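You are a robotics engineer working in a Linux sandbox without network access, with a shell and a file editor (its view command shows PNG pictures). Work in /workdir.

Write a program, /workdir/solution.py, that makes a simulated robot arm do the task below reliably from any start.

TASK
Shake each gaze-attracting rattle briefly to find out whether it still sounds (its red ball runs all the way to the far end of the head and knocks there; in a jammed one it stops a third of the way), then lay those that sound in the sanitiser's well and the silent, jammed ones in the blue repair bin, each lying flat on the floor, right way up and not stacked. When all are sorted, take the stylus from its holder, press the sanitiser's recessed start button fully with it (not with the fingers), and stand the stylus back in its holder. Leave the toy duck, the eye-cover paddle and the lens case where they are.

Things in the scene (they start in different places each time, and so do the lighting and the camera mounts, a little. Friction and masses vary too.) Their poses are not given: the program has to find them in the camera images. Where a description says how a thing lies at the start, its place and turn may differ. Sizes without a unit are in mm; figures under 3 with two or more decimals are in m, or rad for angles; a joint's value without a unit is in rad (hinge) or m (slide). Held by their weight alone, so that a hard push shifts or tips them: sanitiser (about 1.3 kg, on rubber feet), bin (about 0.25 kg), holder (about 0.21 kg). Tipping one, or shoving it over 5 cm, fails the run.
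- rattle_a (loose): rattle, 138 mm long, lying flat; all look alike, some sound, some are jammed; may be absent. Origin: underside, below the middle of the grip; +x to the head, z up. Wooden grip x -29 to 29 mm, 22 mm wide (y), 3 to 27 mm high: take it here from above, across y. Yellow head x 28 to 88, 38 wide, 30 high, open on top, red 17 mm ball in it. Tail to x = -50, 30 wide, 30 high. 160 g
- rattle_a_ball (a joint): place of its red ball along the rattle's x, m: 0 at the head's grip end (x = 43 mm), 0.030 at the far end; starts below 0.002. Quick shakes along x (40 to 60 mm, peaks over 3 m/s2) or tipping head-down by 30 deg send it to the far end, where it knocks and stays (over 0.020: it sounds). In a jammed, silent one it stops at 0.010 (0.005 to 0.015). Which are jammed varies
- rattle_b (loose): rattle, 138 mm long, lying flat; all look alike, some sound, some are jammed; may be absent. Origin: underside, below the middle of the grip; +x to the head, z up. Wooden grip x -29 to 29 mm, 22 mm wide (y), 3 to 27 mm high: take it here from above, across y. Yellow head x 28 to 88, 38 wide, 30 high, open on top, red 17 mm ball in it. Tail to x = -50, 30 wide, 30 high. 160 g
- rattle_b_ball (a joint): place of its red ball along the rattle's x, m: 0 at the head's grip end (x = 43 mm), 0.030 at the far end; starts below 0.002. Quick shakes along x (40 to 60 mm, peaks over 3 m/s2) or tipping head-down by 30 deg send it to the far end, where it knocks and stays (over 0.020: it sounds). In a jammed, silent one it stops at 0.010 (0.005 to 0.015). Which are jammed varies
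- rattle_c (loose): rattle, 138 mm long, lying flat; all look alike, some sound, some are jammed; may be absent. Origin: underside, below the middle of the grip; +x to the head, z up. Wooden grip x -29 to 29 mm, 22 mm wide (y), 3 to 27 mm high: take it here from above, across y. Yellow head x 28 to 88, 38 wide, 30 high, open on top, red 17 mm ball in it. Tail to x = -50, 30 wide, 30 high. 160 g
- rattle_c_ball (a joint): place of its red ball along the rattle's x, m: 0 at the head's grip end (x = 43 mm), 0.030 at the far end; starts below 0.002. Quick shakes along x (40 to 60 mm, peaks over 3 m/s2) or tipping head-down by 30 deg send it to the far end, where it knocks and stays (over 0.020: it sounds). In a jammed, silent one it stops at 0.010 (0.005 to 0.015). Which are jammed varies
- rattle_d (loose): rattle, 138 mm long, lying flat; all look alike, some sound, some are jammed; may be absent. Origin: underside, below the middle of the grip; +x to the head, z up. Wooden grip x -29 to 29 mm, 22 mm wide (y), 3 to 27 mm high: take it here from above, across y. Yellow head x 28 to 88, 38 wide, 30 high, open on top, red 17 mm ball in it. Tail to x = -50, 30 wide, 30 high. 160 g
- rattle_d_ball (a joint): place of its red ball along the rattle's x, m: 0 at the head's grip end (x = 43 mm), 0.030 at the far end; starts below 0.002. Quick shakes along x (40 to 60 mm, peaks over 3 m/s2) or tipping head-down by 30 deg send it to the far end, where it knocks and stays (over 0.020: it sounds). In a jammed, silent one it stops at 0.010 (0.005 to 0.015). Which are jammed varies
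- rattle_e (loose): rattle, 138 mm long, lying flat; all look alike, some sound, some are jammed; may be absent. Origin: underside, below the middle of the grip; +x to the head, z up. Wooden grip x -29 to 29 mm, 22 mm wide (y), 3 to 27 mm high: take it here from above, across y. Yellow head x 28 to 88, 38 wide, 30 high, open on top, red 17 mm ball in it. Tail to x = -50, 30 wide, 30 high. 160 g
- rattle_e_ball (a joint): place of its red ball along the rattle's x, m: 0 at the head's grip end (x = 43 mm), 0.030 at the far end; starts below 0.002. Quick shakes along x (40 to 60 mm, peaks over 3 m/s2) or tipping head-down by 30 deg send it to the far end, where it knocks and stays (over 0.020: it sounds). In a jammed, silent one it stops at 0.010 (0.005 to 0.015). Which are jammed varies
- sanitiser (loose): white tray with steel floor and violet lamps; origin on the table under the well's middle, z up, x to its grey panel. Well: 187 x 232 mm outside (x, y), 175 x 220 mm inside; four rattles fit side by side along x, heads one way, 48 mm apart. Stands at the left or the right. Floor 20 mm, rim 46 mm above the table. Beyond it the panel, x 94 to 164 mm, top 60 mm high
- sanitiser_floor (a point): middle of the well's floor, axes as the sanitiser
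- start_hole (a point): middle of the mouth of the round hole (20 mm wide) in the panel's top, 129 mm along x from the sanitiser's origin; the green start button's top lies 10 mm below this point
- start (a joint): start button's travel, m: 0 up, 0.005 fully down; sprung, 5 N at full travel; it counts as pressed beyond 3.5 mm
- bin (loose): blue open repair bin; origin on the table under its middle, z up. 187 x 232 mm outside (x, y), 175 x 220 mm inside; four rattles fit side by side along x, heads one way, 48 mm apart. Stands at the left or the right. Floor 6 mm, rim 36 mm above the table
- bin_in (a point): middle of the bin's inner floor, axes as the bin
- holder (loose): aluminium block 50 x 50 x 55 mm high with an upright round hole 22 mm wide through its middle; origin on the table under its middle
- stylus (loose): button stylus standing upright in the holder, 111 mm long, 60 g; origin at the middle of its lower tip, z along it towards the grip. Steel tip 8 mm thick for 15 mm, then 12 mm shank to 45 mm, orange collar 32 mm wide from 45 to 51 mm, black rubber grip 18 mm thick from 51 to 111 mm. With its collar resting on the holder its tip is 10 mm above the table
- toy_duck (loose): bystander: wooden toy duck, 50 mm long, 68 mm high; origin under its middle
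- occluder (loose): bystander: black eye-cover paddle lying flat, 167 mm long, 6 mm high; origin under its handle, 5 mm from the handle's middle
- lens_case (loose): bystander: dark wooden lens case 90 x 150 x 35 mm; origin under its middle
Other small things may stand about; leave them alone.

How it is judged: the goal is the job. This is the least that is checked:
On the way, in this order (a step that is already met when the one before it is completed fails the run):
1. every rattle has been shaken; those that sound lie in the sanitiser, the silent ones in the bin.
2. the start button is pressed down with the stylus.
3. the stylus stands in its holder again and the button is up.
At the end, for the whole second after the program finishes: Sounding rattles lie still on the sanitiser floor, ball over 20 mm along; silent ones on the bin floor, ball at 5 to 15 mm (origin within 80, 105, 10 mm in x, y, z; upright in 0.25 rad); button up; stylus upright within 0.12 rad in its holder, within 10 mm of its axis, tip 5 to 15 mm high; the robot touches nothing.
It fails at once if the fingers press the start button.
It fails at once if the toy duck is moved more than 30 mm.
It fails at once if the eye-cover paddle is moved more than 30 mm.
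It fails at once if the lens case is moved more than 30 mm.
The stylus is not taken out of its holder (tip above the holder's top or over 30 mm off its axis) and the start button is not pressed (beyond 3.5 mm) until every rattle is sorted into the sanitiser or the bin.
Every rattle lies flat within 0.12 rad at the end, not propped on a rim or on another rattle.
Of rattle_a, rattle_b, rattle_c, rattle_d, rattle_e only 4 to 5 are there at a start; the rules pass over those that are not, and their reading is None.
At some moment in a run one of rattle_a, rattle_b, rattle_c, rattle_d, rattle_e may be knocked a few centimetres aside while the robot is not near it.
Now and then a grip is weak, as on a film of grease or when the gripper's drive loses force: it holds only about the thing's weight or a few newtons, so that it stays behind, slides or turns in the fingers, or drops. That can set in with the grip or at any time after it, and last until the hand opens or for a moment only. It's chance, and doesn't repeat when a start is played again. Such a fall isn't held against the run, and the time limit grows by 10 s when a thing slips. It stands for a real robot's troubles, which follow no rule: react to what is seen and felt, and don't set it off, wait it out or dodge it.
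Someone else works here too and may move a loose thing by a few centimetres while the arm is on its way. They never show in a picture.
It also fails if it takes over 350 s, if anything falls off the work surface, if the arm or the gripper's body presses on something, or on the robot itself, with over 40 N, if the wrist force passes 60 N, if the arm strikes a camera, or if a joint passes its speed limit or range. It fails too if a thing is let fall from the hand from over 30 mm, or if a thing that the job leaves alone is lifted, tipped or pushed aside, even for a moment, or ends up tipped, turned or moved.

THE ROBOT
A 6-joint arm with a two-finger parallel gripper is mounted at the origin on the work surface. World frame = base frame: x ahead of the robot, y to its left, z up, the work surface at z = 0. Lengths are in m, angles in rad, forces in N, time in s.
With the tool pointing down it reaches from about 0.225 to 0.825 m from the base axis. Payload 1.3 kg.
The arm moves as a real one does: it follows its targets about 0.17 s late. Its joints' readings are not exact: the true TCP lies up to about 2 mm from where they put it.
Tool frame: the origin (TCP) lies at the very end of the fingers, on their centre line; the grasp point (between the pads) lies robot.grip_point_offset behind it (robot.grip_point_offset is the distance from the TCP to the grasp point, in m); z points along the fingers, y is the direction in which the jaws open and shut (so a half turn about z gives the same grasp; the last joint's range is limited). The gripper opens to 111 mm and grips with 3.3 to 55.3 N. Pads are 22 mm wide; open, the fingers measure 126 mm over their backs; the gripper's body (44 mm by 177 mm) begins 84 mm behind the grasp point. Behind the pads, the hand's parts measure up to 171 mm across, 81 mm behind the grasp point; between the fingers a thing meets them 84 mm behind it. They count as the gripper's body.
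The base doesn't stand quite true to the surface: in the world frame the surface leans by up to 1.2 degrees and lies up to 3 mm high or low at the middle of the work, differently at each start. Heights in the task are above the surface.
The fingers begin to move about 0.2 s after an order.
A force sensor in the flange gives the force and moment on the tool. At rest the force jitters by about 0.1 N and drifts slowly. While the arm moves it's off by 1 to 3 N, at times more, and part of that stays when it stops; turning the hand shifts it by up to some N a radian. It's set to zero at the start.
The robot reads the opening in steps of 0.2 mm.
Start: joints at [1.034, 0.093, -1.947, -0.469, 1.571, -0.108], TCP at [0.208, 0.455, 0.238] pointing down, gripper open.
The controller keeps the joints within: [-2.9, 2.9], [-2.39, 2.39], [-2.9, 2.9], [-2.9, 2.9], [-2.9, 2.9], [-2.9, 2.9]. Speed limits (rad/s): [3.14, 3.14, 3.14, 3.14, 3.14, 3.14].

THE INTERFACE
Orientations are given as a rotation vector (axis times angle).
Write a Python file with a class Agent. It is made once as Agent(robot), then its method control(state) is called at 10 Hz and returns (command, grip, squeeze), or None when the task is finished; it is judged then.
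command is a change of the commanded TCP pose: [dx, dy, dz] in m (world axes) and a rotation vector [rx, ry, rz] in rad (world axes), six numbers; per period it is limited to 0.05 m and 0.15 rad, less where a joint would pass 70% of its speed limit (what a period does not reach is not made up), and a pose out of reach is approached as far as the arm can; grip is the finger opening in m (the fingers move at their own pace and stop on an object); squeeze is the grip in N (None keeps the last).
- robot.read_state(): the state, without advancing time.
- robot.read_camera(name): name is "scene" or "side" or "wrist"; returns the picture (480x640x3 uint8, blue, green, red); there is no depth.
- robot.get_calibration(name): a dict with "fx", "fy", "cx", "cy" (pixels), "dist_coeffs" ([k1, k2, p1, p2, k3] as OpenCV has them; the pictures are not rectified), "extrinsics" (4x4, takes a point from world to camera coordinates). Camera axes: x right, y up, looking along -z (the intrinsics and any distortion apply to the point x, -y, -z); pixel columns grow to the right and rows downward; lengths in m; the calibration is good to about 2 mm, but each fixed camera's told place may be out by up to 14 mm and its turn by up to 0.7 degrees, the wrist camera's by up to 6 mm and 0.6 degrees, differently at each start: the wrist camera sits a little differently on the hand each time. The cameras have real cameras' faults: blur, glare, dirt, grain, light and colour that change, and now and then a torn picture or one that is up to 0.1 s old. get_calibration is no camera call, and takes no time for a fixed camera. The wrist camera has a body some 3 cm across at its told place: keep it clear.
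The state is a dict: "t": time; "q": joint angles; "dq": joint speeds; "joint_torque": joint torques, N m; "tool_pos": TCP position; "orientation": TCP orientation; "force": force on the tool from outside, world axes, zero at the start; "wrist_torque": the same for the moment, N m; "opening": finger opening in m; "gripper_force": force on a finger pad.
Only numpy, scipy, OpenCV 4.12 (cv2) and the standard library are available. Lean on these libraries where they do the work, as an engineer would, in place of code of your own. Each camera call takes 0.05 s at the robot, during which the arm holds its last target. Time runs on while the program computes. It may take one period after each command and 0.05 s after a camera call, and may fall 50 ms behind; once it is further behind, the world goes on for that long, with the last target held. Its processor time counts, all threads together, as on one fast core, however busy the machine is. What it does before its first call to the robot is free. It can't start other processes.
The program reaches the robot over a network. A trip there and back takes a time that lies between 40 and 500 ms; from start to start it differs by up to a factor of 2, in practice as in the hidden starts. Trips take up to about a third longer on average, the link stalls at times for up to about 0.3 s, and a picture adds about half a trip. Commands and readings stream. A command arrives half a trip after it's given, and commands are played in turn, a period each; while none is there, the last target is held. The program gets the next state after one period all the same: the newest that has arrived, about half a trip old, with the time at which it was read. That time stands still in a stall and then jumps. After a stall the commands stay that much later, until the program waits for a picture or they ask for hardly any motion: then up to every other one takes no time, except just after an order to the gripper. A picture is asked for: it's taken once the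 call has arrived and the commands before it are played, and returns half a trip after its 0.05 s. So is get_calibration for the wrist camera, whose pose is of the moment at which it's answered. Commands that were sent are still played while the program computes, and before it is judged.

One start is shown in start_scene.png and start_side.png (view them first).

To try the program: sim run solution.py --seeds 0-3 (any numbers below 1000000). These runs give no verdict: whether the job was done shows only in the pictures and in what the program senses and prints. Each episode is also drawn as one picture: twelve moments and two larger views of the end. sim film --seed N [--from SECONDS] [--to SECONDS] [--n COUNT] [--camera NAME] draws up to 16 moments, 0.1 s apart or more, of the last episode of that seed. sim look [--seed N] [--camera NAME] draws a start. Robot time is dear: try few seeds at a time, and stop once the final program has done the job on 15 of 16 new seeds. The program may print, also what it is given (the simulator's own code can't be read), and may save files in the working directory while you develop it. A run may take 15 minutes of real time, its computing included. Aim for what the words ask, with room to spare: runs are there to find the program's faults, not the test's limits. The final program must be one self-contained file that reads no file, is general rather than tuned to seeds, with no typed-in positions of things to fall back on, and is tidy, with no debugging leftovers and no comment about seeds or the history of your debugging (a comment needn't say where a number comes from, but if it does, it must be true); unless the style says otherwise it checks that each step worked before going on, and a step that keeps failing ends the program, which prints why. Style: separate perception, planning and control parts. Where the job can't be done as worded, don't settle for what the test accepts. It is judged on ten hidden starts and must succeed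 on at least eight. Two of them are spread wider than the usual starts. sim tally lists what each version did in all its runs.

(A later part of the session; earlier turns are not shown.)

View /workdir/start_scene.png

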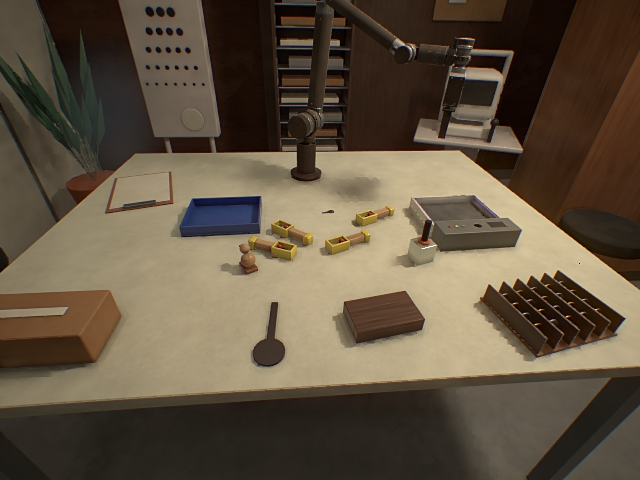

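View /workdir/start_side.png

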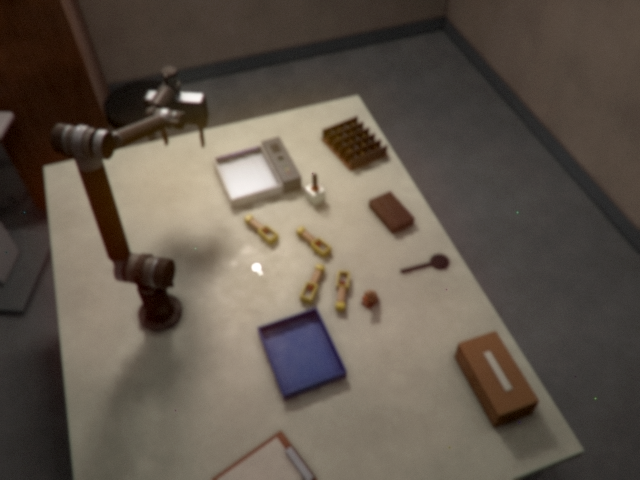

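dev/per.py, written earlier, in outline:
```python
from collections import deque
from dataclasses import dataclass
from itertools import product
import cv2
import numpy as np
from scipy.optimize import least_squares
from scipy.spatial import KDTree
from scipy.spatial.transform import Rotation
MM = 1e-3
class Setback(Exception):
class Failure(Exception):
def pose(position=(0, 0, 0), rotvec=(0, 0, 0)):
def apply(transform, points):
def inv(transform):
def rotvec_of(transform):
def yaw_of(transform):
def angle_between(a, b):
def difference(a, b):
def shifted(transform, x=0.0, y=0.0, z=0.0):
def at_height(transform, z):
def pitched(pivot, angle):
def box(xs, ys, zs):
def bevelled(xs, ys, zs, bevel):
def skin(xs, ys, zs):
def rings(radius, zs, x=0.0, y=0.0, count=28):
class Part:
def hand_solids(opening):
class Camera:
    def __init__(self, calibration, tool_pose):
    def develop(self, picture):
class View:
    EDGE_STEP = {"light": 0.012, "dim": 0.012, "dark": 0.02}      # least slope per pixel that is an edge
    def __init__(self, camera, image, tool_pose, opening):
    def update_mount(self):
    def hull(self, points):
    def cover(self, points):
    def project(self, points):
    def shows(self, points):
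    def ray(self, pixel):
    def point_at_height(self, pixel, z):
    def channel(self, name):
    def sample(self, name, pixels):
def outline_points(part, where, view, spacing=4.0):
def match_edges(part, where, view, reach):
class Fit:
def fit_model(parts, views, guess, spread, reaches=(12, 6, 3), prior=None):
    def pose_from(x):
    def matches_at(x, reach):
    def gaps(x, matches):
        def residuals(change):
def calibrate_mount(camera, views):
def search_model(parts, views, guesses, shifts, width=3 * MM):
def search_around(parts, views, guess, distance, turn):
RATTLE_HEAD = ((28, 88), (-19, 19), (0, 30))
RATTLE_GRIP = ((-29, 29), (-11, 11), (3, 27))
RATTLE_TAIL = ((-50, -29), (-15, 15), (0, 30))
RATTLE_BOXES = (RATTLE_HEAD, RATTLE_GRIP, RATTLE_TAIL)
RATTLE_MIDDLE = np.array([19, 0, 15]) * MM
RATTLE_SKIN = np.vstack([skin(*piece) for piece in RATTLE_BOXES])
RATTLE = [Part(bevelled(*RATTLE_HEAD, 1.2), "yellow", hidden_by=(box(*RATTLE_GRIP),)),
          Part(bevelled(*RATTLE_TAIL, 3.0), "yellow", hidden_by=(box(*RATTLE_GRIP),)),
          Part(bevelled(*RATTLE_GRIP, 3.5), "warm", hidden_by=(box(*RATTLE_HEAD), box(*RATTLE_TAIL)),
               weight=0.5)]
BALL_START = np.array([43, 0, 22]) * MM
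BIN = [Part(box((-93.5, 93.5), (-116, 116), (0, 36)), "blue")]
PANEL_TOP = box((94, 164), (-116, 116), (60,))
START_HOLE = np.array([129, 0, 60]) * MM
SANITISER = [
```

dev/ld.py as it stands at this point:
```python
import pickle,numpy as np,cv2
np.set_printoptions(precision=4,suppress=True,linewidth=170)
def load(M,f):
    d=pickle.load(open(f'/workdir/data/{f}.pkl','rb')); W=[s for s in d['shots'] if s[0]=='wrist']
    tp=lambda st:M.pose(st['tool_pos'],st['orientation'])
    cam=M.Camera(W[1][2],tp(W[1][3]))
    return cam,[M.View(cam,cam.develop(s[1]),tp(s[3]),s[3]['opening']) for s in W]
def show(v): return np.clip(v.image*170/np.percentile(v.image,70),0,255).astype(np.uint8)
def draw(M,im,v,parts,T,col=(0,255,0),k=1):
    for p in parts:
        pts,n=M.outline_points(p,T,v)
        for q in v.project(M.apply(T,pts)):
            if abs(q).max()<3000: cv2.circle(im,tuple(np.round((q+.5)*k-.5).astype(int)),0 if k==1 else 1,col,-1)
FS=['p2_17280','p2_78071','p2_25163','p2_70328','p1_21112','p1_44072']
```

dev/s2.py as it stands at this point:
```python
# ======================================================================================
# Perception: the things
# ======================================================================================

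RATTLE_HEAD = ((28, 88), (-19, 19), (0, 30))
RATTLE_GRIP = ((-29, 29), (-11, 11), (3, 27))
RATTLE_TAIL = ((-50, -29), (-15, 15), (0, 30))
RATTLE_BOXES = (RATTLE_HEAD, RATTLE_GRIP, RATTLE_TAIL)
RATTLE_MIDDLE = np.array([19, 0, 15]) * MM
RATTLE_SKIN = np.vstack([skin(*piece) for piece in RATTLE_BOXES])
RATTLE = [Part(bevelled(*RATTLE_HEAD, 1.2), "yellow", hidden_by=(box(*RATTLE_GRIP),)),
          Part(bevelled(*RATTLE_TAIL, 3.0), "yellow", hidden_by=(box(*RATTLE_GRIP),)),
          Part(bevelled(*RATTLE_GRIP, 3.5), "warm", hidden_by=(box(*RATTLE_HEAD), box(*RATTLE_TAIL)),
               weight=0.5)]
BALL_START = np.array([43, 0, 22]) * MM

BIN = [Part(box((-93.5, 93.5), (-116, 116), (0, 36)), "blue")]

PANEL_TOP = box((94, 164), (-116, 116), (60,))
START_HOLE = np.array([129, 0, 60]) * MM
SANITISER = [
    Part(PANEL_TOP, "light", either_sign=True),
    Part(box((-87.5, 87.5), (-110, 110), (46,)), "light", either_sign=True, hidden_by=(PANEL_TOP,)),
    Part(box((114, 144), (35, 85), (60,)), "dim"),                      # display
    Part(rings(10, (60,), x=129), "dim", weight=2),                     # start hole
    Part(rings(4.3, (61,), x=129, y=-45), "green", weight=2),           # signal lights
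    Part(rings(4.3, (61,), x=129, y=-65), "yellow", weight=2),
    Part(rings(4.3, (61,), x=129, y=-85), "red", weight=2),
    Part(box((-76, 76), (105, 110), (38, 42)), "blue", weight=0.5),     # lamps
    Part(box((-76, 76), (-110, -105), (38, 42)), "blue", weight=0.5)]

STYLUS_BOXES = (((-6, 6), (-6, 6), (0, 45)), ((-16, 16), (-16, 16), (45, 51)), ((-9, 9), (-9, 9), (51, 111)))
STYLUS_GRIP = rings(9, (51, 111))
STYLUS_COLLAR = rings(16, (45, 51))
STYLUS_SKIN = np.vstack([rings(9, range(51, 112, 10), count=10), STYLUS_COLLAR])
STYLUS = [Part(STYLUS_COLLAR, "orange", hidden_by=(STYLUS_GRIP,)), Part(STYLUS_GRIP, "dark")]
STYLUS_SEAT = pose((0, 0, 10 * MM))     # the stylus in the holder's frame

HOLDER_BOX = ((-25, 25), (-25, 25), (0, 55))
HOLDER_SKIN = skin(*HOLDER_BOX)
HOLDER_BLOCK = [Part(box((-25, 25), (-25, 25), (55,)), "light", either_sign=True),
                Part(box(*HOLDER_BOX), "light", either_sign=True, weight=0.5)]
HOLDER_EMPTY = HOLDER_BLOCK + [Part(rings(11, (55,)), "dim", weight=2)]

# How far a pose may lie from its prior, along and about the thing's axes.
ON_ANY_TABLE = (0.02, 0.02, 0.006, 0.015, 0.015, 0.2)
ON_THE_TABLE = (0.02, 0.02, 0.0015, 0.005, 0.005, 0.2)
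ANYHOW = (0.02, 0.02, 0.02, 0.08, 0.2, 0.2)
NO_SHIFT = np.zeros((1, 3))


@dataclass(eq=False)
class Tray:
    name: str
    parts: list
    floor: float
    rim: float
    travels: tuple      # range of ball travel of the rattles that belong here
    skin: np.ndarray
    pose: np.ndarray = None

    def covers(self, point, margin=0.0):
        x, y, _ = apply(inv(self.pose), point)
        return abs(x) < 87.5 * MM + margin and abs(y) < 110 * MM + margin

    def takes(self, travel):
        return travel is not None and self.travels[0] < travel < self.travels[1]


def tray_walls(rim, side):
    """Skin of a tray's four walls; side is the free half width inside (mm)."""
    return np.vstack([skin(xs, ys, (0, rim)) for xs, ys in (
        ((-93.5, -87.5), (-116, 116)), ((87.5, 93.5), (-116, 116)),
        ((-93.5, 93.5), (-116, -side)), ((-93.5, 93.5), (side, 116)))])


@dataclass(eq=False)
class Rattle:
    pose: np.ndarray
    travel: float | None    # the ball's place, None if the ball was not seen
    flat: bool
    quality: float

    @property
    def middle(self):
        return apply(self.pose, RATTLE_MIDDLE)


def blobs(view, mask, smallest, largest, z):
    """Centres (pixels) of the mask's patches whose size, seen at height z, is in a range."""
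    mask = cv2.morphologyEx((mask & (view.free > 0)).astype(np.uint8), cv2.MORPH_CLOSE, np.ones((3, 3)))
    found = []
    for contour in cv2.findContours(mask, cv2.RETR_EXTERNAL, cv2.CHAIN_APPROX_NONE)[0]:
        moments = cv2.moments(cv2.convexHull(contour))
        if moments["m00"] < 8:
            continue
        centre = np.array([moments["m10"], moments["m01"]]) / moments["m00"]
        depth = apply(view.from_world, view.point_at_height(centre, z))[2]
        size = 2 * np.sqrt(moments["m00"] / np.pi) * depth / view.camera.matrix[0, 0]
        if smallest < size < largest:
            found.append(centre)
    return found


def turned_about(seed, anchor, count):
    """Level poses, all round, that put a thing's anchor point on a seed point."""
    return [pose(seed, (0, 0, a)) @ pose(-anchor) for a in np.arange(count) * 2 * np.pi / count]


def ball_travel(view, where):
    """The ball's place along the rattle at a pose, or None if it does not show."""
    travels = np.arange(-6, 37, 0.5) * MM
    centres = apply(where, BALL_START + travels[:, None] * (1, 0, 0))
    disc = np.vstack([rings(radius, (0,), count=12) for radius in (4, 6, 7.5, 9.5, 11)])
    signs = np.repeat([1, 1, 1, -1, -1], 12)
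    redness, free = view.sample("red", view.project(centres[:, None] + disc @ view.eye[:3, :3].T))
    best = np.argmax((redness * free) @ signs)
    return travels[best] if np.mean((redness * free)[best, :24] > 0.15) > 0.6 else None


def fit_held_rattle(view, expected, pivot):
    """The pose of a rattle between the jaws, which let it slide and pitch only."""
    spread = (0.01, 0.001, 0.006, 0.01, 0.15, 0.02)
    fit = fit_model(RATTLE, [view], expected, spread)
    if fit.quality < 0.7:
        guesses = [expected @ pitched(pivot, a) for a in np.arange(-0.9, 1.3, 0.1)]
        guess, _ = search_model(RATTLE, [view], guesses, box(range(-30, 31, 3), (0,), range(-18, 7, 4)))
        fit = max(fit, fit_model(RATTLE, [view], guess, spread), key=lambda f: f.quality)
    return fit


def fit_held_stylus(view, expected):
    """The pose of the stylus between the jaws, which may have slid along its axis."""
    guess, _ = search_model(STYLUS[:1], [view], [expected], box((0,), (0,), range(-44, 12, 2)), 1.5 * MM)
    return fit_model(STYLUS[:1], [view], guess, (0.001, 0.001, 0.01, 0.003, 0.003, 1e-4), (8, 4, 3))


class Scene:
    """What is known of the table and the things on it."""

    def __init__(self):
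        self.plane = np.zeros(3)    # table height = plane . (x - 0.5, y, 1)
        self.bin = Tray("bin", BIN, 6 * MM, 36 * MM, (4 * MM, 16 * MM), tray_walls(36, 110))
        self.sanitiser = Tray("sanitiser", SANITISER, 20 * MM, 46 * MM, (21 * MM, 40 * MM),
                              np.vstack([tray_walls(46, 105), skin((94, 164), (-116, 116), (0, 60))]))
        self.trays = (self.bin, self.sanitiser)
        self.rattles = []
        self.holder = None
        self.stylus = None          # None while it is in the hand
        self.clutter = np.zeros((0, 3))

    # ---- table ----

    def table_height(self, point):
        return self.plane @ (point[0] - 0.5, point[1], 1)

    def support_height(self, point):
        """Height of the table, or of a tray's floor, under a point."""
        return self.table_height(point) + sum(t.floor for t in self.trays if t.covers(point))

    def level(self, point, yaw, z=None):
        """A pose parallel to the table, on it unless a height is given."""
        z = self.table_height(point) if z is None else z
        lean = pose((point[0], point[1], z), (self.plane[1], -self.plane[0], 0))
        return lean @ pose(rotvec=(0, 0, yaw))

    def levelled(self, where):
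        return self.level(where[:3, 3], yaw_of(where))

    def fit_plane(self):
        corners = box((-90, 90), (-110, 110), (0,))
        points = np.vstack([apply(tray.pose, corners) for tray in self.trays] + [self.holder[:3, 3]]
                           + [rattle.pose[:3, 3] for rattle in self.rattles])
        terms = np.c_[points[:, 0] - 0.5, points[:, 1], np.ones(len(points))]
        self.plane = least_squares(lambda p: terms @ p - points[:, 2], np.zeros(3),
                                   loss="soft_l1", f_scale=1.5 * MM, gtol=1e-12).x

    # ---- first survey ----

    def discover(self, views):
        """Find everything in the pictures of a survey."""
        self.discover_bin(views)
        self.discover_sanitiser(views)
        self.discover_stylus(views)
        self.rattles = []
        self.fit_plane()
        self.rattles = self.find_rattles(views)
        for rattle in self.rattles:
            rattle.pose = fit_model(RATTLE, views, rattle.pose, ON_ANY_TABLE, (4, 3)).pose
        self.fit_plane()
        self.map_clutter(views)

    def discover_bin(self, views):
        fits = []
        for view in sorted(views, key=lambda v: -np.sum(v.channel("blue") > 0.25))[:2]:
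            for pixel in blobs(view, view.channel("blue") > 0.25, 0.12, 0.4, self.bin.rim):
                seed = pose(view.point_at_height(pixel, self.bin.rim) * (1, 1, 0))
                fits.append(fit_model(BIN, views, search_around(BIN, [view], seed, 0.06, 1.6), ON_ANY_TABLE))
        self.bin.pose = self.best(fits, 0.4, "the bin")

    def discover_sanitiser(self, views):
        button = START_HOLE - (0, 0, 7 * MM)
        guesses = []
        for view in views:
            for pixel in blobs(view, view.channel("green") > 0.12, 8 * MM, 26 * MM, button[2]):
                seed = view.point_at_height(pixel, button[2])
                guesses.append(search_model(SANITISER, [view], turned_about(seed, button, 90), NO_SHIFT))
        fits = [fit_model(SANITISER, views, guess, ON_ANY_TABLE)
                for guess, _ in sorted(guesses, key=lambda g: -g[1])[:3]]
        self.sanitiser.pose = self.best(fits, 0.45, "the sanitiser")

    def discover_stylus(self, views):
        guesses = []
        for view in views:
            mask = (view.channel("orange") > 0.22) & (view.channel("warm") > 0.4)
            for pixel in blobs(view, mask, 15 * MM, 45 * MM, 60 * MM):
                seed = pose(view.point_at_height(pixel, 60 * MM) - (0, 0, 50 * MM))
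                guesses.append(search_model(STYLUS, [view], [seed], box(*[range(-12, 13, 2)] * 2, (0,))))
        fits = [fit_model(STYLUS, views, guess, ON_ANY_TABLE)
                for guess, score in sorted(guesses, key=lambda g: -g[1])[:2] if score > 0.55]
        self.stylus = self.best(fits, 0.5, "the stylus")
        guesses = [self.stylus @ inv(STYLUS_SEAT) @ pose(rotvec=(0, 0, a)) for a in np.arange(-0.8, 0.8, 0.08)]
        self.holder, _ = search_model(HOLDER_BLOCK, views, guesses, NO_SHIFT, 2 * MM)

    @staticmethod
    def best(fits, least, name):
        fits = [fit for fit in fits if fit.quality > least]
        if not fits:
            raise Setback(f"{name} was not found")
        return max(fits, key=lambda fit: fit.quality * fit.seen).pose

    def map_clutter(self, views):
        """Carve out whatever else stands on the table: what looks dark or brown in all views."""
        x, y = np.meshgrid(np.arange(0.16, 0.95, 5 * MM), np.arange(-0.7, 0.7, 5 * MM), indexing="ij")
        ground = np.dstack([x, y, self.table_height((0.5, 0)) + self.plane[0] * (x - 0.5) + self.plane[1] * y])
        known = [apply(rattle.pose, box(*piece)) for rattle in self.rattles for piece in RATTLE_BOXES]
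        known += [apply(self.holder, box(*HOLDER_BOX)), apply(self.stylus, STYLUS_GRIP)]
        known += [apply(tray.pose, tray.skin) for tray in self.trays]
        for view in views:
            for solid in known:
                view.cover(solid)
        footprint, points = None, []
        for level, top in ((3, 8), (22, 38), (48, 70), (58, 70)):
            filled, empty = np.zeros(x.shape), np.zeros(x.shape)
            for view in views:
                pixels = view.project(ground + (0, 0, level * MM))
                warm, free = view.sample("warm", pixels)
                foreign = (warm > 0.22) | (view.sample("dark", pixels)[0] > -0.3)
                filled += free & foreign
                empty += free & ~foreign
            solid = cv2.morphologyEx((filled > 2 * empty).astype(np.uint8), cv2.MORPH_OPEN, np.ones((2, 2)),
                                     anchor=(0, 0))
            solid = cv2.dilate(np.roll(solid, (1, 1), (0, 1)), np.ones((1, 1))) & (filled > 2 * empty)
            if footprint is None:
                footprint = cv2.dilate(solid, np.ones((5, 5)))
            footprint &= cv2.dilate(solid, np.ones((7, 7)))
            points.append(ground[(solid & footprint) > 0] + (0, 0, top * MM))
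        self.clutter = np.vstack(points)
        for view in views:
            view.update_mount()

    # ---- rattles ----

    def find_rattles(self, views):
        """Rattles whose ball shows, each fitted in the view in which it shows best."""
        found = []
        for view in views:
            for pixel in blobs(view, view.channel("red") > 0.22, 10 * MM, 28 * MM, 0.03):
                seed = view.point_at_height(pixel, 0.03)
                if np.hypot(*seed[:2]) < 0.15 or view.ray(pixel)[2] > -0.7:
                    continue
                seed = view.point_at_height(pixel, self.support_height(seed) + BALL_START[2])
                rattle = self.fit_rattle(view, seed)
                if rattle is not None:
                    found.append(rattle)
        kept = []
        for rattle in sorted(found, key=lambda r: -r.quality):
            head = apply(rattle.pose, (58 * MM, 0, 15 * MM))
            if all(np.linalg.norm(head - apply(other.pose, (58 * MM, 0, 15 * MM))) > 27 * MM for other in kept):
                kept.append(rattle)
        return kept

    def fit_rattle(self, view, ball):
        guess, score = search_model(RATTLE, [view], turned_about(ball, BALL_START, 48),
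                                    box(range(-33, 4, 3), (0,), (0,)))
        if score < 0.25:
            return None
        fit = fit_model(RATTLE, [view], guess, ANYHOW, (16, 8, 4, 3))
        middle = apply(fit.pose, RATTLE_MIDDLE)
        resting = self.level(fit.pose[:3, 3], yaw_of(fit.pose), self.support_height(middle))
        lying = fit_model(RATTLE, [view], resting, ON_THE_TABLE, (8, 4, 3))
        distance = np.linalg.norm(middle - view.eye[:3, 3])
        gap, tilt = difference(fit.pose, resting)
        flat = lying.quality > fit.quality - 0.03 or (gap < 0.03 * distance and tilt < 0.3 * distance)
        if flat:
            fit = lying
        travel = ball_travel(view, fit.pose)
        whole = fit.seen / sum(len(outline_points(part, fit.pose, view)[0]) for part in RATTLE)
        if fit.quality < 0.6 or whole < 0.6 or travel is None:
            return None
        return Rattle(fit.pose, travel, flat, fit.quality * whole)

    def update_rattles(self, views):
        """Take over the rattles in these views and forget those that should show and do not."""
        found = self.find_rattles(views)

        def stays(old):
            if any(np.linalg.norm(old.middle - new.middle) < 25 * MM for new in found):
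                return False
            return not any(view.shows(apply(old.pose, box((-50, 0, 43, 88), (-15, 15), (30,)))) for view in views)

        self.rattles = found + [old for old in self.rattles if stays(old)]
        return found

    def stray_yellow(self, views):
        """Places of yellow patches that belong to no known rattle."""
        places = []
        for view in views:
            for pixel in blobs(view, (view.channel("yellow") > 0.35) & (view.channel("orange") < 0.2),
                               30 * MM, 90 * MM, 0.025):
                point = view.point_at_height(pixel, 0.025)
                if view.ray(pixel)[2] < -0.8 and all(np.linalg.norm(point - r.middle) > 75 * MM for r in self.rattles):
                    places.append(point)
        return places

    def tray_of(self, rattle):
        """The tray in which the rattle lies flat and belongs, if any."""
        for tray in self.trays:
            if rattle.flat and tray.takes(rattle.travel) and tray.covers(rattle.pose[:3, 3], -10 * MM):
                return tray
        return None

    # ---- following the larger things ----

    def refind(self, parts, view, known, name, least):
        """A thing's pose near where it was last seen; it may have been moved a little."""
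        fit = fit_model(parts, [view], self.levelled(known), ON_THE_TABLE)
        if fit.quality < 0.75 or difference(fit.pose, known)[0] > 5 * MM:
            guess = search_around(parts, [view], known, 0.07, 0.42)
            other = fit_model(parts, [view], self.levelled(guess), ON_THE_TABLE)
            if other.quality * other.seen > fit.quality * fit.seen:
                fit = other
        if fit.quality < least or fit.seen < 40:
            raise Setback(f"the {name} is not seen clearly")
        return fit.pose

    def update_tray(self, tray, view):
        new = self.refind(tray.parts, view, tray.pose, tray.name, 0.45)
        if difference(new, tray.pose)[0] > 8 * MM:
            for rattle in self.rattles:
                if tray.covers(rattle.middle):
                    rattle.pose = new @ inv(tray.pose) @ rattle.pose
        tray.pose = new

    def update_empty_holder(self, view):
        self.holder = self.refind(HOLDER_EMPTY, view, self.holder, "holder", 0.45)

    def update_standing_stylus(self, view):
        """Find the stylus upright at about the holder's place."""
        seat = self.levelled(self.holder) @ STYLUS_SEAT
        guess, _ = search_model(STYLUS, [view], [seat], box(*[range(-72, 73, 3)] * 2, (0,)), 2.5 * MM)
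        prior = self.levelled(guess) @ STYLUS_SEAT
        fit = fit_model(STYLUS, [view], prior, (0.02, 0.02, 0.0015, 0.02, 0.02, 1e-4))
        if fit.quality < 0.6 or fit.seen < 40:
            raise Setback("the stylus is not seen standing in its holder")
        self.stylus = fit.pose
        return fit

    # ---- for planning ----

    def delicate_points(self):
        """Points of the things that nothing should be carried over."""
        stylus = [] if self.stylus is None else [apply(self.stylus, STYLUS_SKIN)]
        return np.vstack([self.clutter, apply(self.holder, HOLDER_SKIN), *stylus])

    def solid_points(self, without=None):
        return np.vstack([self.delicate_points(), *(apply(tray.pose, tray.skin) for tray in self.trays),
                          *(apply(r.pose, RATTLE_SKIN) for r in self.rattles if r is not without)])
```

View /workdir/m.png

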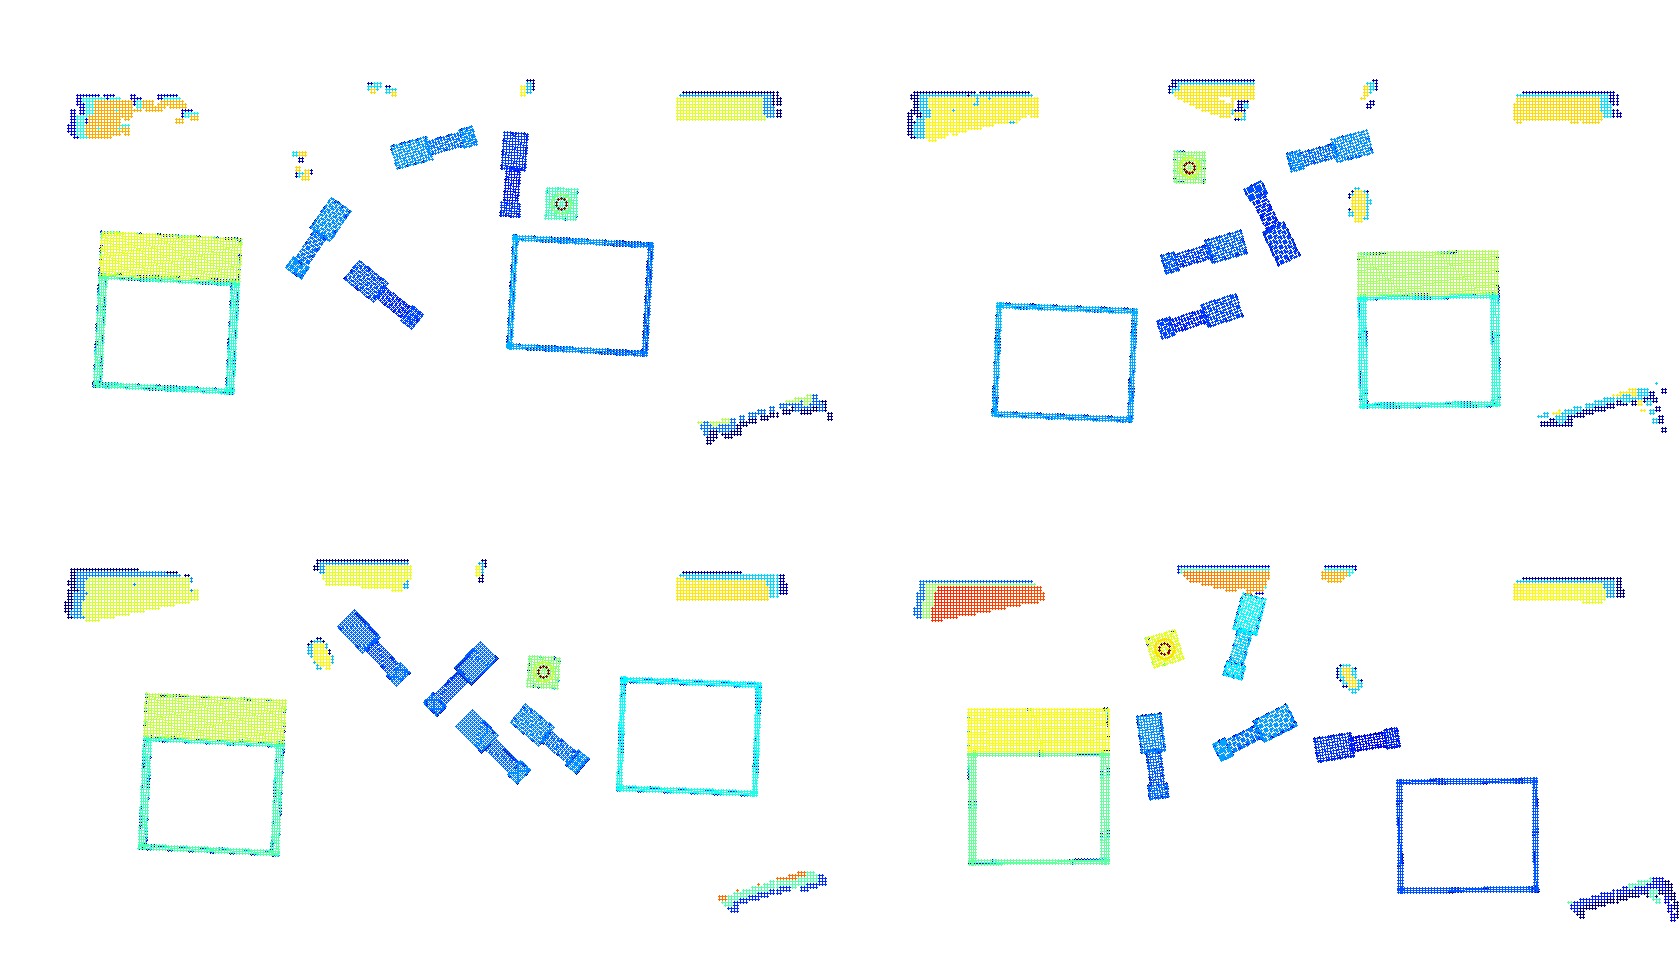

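```bash
cd /workdir; cat > dev/a9.py <<'E'
import sys; sys.path.insert(0,'dev')
import per as M; from per import *; from ld import *
mounts=pickle.load(open('data/mounts2.pkl','rb'))
P0=dict(hx0=28,hx1=88,hw=19,hz0=0,hz1=30,hb=2.,tx0=-50,tx1=-29,tw=15,tz0=0,tz1=30,tb=3.,gw=11,gb=3.,bz=21.5,infl=0.)
def parts(P):
    H=np.vstack([box((P['hx0'],P['hx1']),(-P['hw'],P['hw']),(P['hz0']+P['hb'],P['hz1']-P['hb'])),box((P['hx0'],P['hx1']),(-P['hw']+P['hb'],P['hw']-P['hb']),(P['hz0'],P['hz1']))]) if MODE else bevelled((P['hx0'],P['hx1']),(-P['hw'],P['hw']),(P['hz0'],P['hz1']),P['hb'])
    return [Part(H,'yellow',hidden_by=RATTLE[0].hidden_by),Part(bevelled((P['tx0'],P['tx1']),(-P['tw'],P['tw']),(P['tz0'],P['tz1']),P['tb']),'yellow',hidden_by=RATTLE[0].hidden_by),
      Part(bevelled((-29,29),(-P['gw'],P['gw']),(3,27),P['gb']),'warm',hidden_by=RATTLE[2].hidden_by)]
def sd(h,q):
    e=np.roll(h,-1,0)-h; n=e[:,::-1]*(1,-1)/(1e-9+np.linalg.norm(e,axis=1)[:,None])
    return np.max(np.einsum('qij,ij->qi',q[:,None]-h[None],n),1)
S=[];MODE=0
for f in FS[:4]:
    cam,V=load(M,f); cam.mount=mounts[f]; [v.update_mount() for v in V]; sc=Scene(); sc.discover(V[:6])
    pts=np.array([sc.bin.pose[:3,3],fit_model(SANITISER,V,sc.sanitiser.pose,ON_ANY_TABLE).pose[:3,3],sc.holder[:3,3]])
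    for r in sc.rattles:
        vs=[]
        for v in V:
            for b in blobs(v,v.channel('red')>.22,.013,.024,.02):
                if np.linalg.norm(v.project(apply(r.pose,BALL_START+(0,0,.003)))-b)<9 and v.ray(b)[2]<-.82: vs.append((v,b))
        if len(vs)>=3: S.append(dict(f=f,T=sc.levelled(r.pose),vs=vs,pts=pts))
print(len(S)); keys=list(P0); p0=np.array([P0[k] for k in keys],float)
x=np.r_[p0,np.zeros(7*len(S))]; n=len(keys)
TT=lambda s,y:s['T']@pose(y[:3]*MM,y[3:6]*MM)
for reach in (8,4,3):
    P=dict(zip(keys,x))
    for i,s in enumerate(S): s['E']=[[(lambda m:m[2][m[3]])(match_edges(p,TT(s,x[n+7*i:]),v,reach)) for p in parts(P)] for v,b in s['vs']]
    def one(s,y,P,pp):
        T=TT(s,y); r=[y[2:3]/1.,y[3:5]/5,y[6:7]/1]
        for (v,b),E in zip(s['vs'],s['E']):
            r.append(v.project(apply(T,np.array([44+y[6],0,P['bz']])*MM))-b)
            for p,e in zip(pp,E):
                if len(e):
                    q=v.project(apply(T,p.vertices)); r.append(.5*(sd(q[cv2.convexHull(q.astype('f'),returnPoints=False).ravel()],e)-P['infl']))
        return np.concatenate(r)
    def res(x):
        P=dict(zip(keys,x));pp=parts(P); return np.concatenate([(x[:n]-p0)/3]+[one(s,x[n+7*i:n+7*i+7],P,pp) for i,s in enumerate(S)])
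    r=least_squares(res,x,loss='soft_l1',f_scale=.5,max_nfev=6);x=r.x
    print({k:round(float(v),1) for k,v in zip(keys,x)},np.median(abs(r.fun)))
print(x[n:].reshape(-1,7)[:,2])
P=dict(zip(keys,x));ims=[]
for i,s in enumerate(S):
    for v,b in s['vs']:
        if v.tool[2,3]<.25 and len(ims)<20:
            T=TT(s,x[n+7*i:]); im=cv2.resize(show(v),None,fx=2,fy=2,interpolation=cv2.INTER_CUBIC); draw(M,im,v,parts(P),T,(255,0,0),2)
            ims.append(cv2.getRectSubPix(im,(440,400),tuple(2*v.project(apply(T,RATTLE_MIDDLE)))))
cv2.imwrite('m.png',np.vstack([np.hstack(ims[i:i+4]) for i in range(0,len(ims)//4*4,4)]))
E
time python3 dev/a9.py
```

View /workdir/m.png

```text
16
{'hx0': 28.3, 'hx1': 87.1, 'hw': 18.0, 'hz0': -2.0, 'hz1': 29.1, 'hb': 2.0, 'tx0': -48.6, 'tx1': -29.0, 'tw': 13.4, 'tz0': -0.5, 'tz1': 26.6, 'tb': 3.5, 'gw': 10.6, 'gb': 3.9, 'bz': 23.8, 'infl': 0.5} 0.4514693693465219
{'hx0': 28.0, 'hx1': 87.0, 'hw': 18.0, 'hz0': -2.4, 'hz1': 29.5, 'hb': 2.6, 'tx0': -48.8, 'tx1': -28.8, 'tw': 13.4, 'tz0': -0.8, 'tz1': 26.7, 'tb': 3.8, 'gw': 10.5, 'gb': 3.7, 'bz': 23.7, 'infl': 0.5} 0.43177771963548844
{'hx0': 28.8, 'hx1': 86.9, 'hw': 17.8, 'hz0': -2.0, 'hz1': 29.2, 'hb': 2.0, 'tx0': -48.3, 'tx1': -28.5, 'tw': 13.0, 'tz0': -0.1, 'tz1': 25.8, 'tb': 2.9, 'gw': 10.4, 'gb': 3.8, 'bz': 23.6, 'infl': 0.7} 0.41188775404167055
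[ 1.9322 -0.0102  2.3549  0.4995 -1.3563  2.2569 -0.1279  0.9508  1.305   0.4132  5.5296  1.8937  0.0271  1.6932 -0.8402  0.7943]

real	0m38.597s
user	0m49.926s
sys	0m0.792s
```

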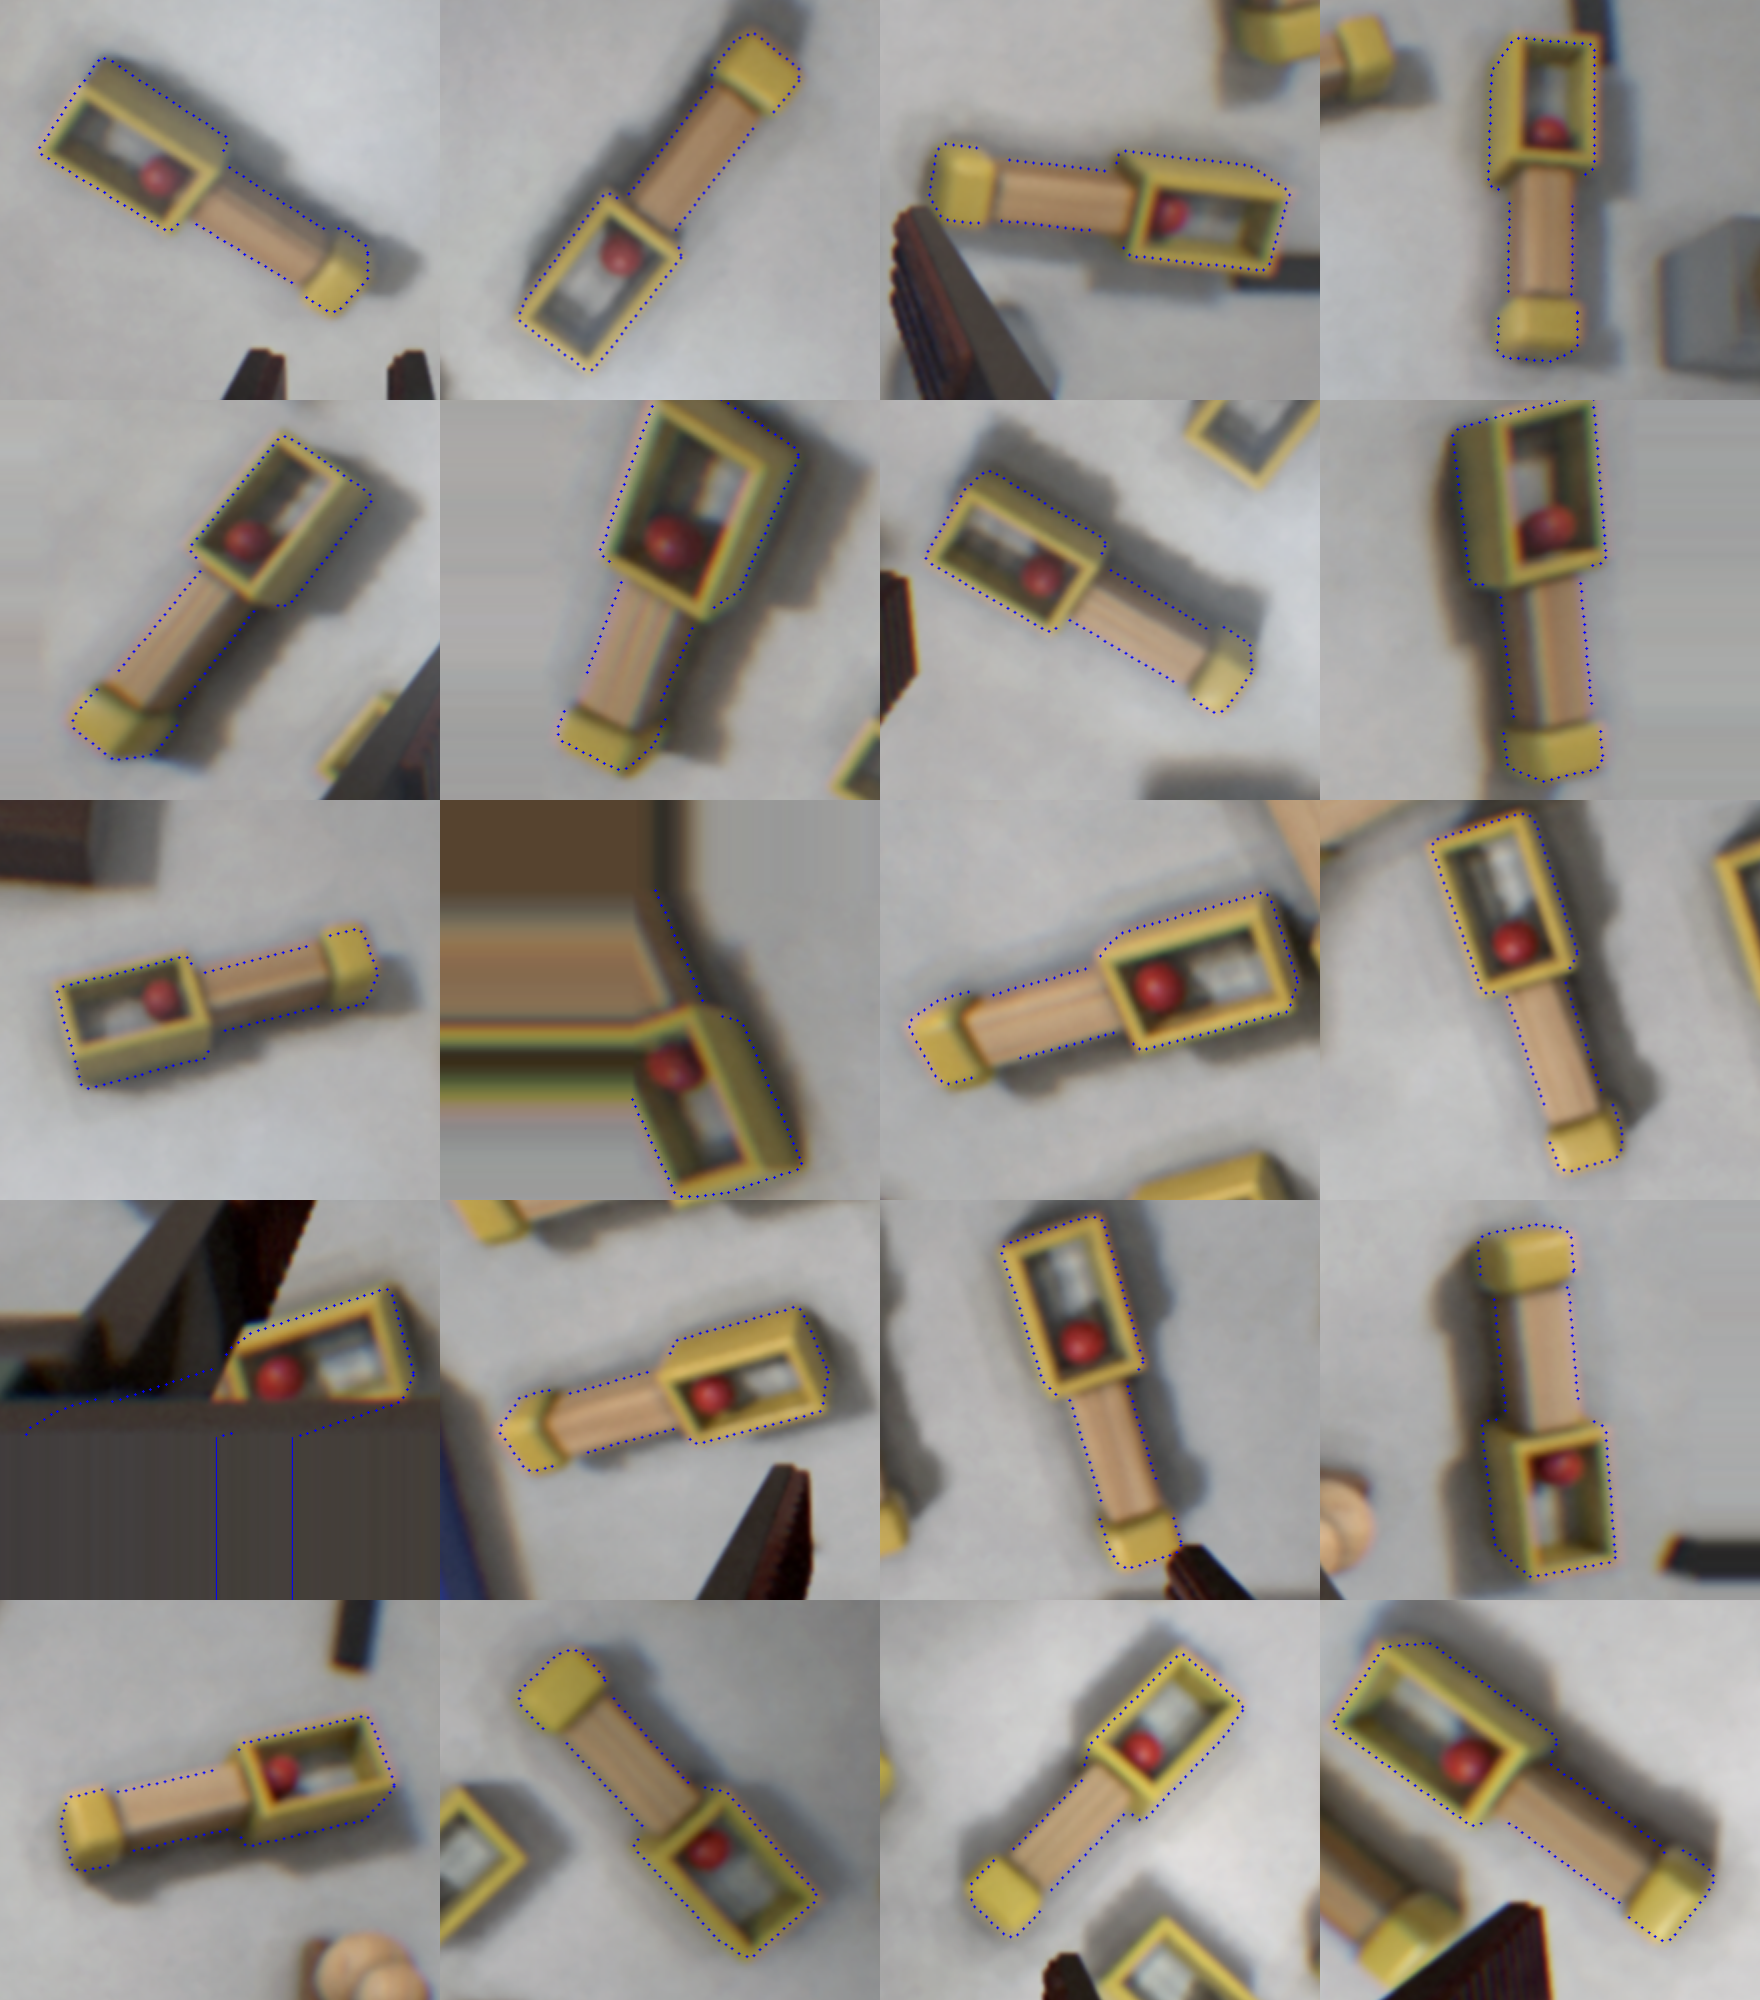

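```bash
cd /workdir; python3 - <<'E'
s=open('dev/s2.py').read()
s=s.replace('''[self.holder[:3, 3]]
                           + [rattle.pose[:3, 3] for rattle in self.rattles])''','''[self.holder[:3, 3]])''')
open('dev/s2.py','w').write(s)
s=open('dev/a9.py').read()
a=s.index('P0=');b=s.index("      Part(bevelled((-29,29)")
s=s[:a]+'''P0=dict(hx0=28,hx1=88,hw=19,hx0t=29,hx1t=86,hwt=17,hz1=30,tx0=-50,tx1=-29,tw=15,tx0t=-48,tx1t=-30,twt=13,tz1=28,tb=2.,gw=11,gb=3.,bz=22.5,infl=0.)
def parts(P):
    H=np.vstack([box((P['hx0'],P['hx1']),(-P['hw'],P['hw']),(1,)),box((P['hx0t'],P['hx1t']),(-P['hwt'],P['hwt']),(P['hz1'],))])
    def pl(x0,x1,w,z): return np.vstack([box((x0+P['tb'],x1-P['tb']),(-w,w),(z,)),box((x0,x1),(-w+P['tb'],w-P['tb']),(z,))])
    return [Part(H,'yellow',hidden_by=RATTLE[0].hidden_by),Part(np.vstack([pl(P['tx0'],P['tx1'],P['tw'],2),pl(P['tx0t'],P['tx1t'],P['twt'],P['tz1'])]),'yellow',hidden_by=RATTLE[0].hidden_by),
'''+s[b:]
s=s.replace("(x[:n]-p0)/3]","(x[:n]-p0)/3,x[n-1:n]*10]")
open('dev/a9.py','w').write(s)
E
cat dev/s1.py dev/s2.py > dev/per.py;  OMP_NUM_THREADS=1 python3 dev/a9.py
```

```text
16
{'hx0': 28.8, 'hx1': 87.0, 'hw': 18.0, 'hx0t': 28.4, 'hx1t': 87.1, 'hwt': 18.1, 'hz1': 27.2, 'tx0': -48.5, 'tx1': -28.7, 'tw': 13.3, 'tx0t': -48.7, 'tx1t': -28.2, 'twt': 13.6, 'tz1': 22.8, 'tb': 3.6, 'gw': 10.7, 'gb': 4.0, 'bz': 24.1, 'infl': 0.5} 0.4538409341976055
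{'hx0': 29.0, 'hx1': 86.9, 'hw': 17.8, 'hx0t': 28.6, 'hx1t': 86.8, 'hwt': 17.9, 'hz1': 27.6, 'tx0': -48.5, 'tx1': -29.7, 'tw': 13.2, 'tx0t': -48.7, 'tx1t': -28.9, 'twt': 13.4, 'tz1': 23.1, 'tb': 4.0, 'gw': 10.4, 'gb': 3.5, 'bz': 24.1, 'infl': 0.6} 0.43540477352885876
{'hx0': 29.1, 'hx1': 86.8, 'hw': 17.8, 'hx0t': 28.7, 'hx1t': 86.8, 'hwt': 17.9, 'hz1': 27.6, 'tx0': -48.3, 'tx1': -29.4, 'tw': 12.9, 'tx0t': -48.6, 'tx1t': -28.7, 'twt': 13.3, 'tz1': 22.8, 'tb': 3.2, 'gw': 10.4, 'gb': 3.5, 'bz': 23.9, 'infl': 0.6} 0.4242539285126801
[ 1.3293 -0.0363  2.2218  0.4197 -3.9648  0.4331 -1.2395 -1.63   -0.9261 -0.952   2.1027  0.3299 -1.3247  0.4761 -1.9387  0.061 ]
```

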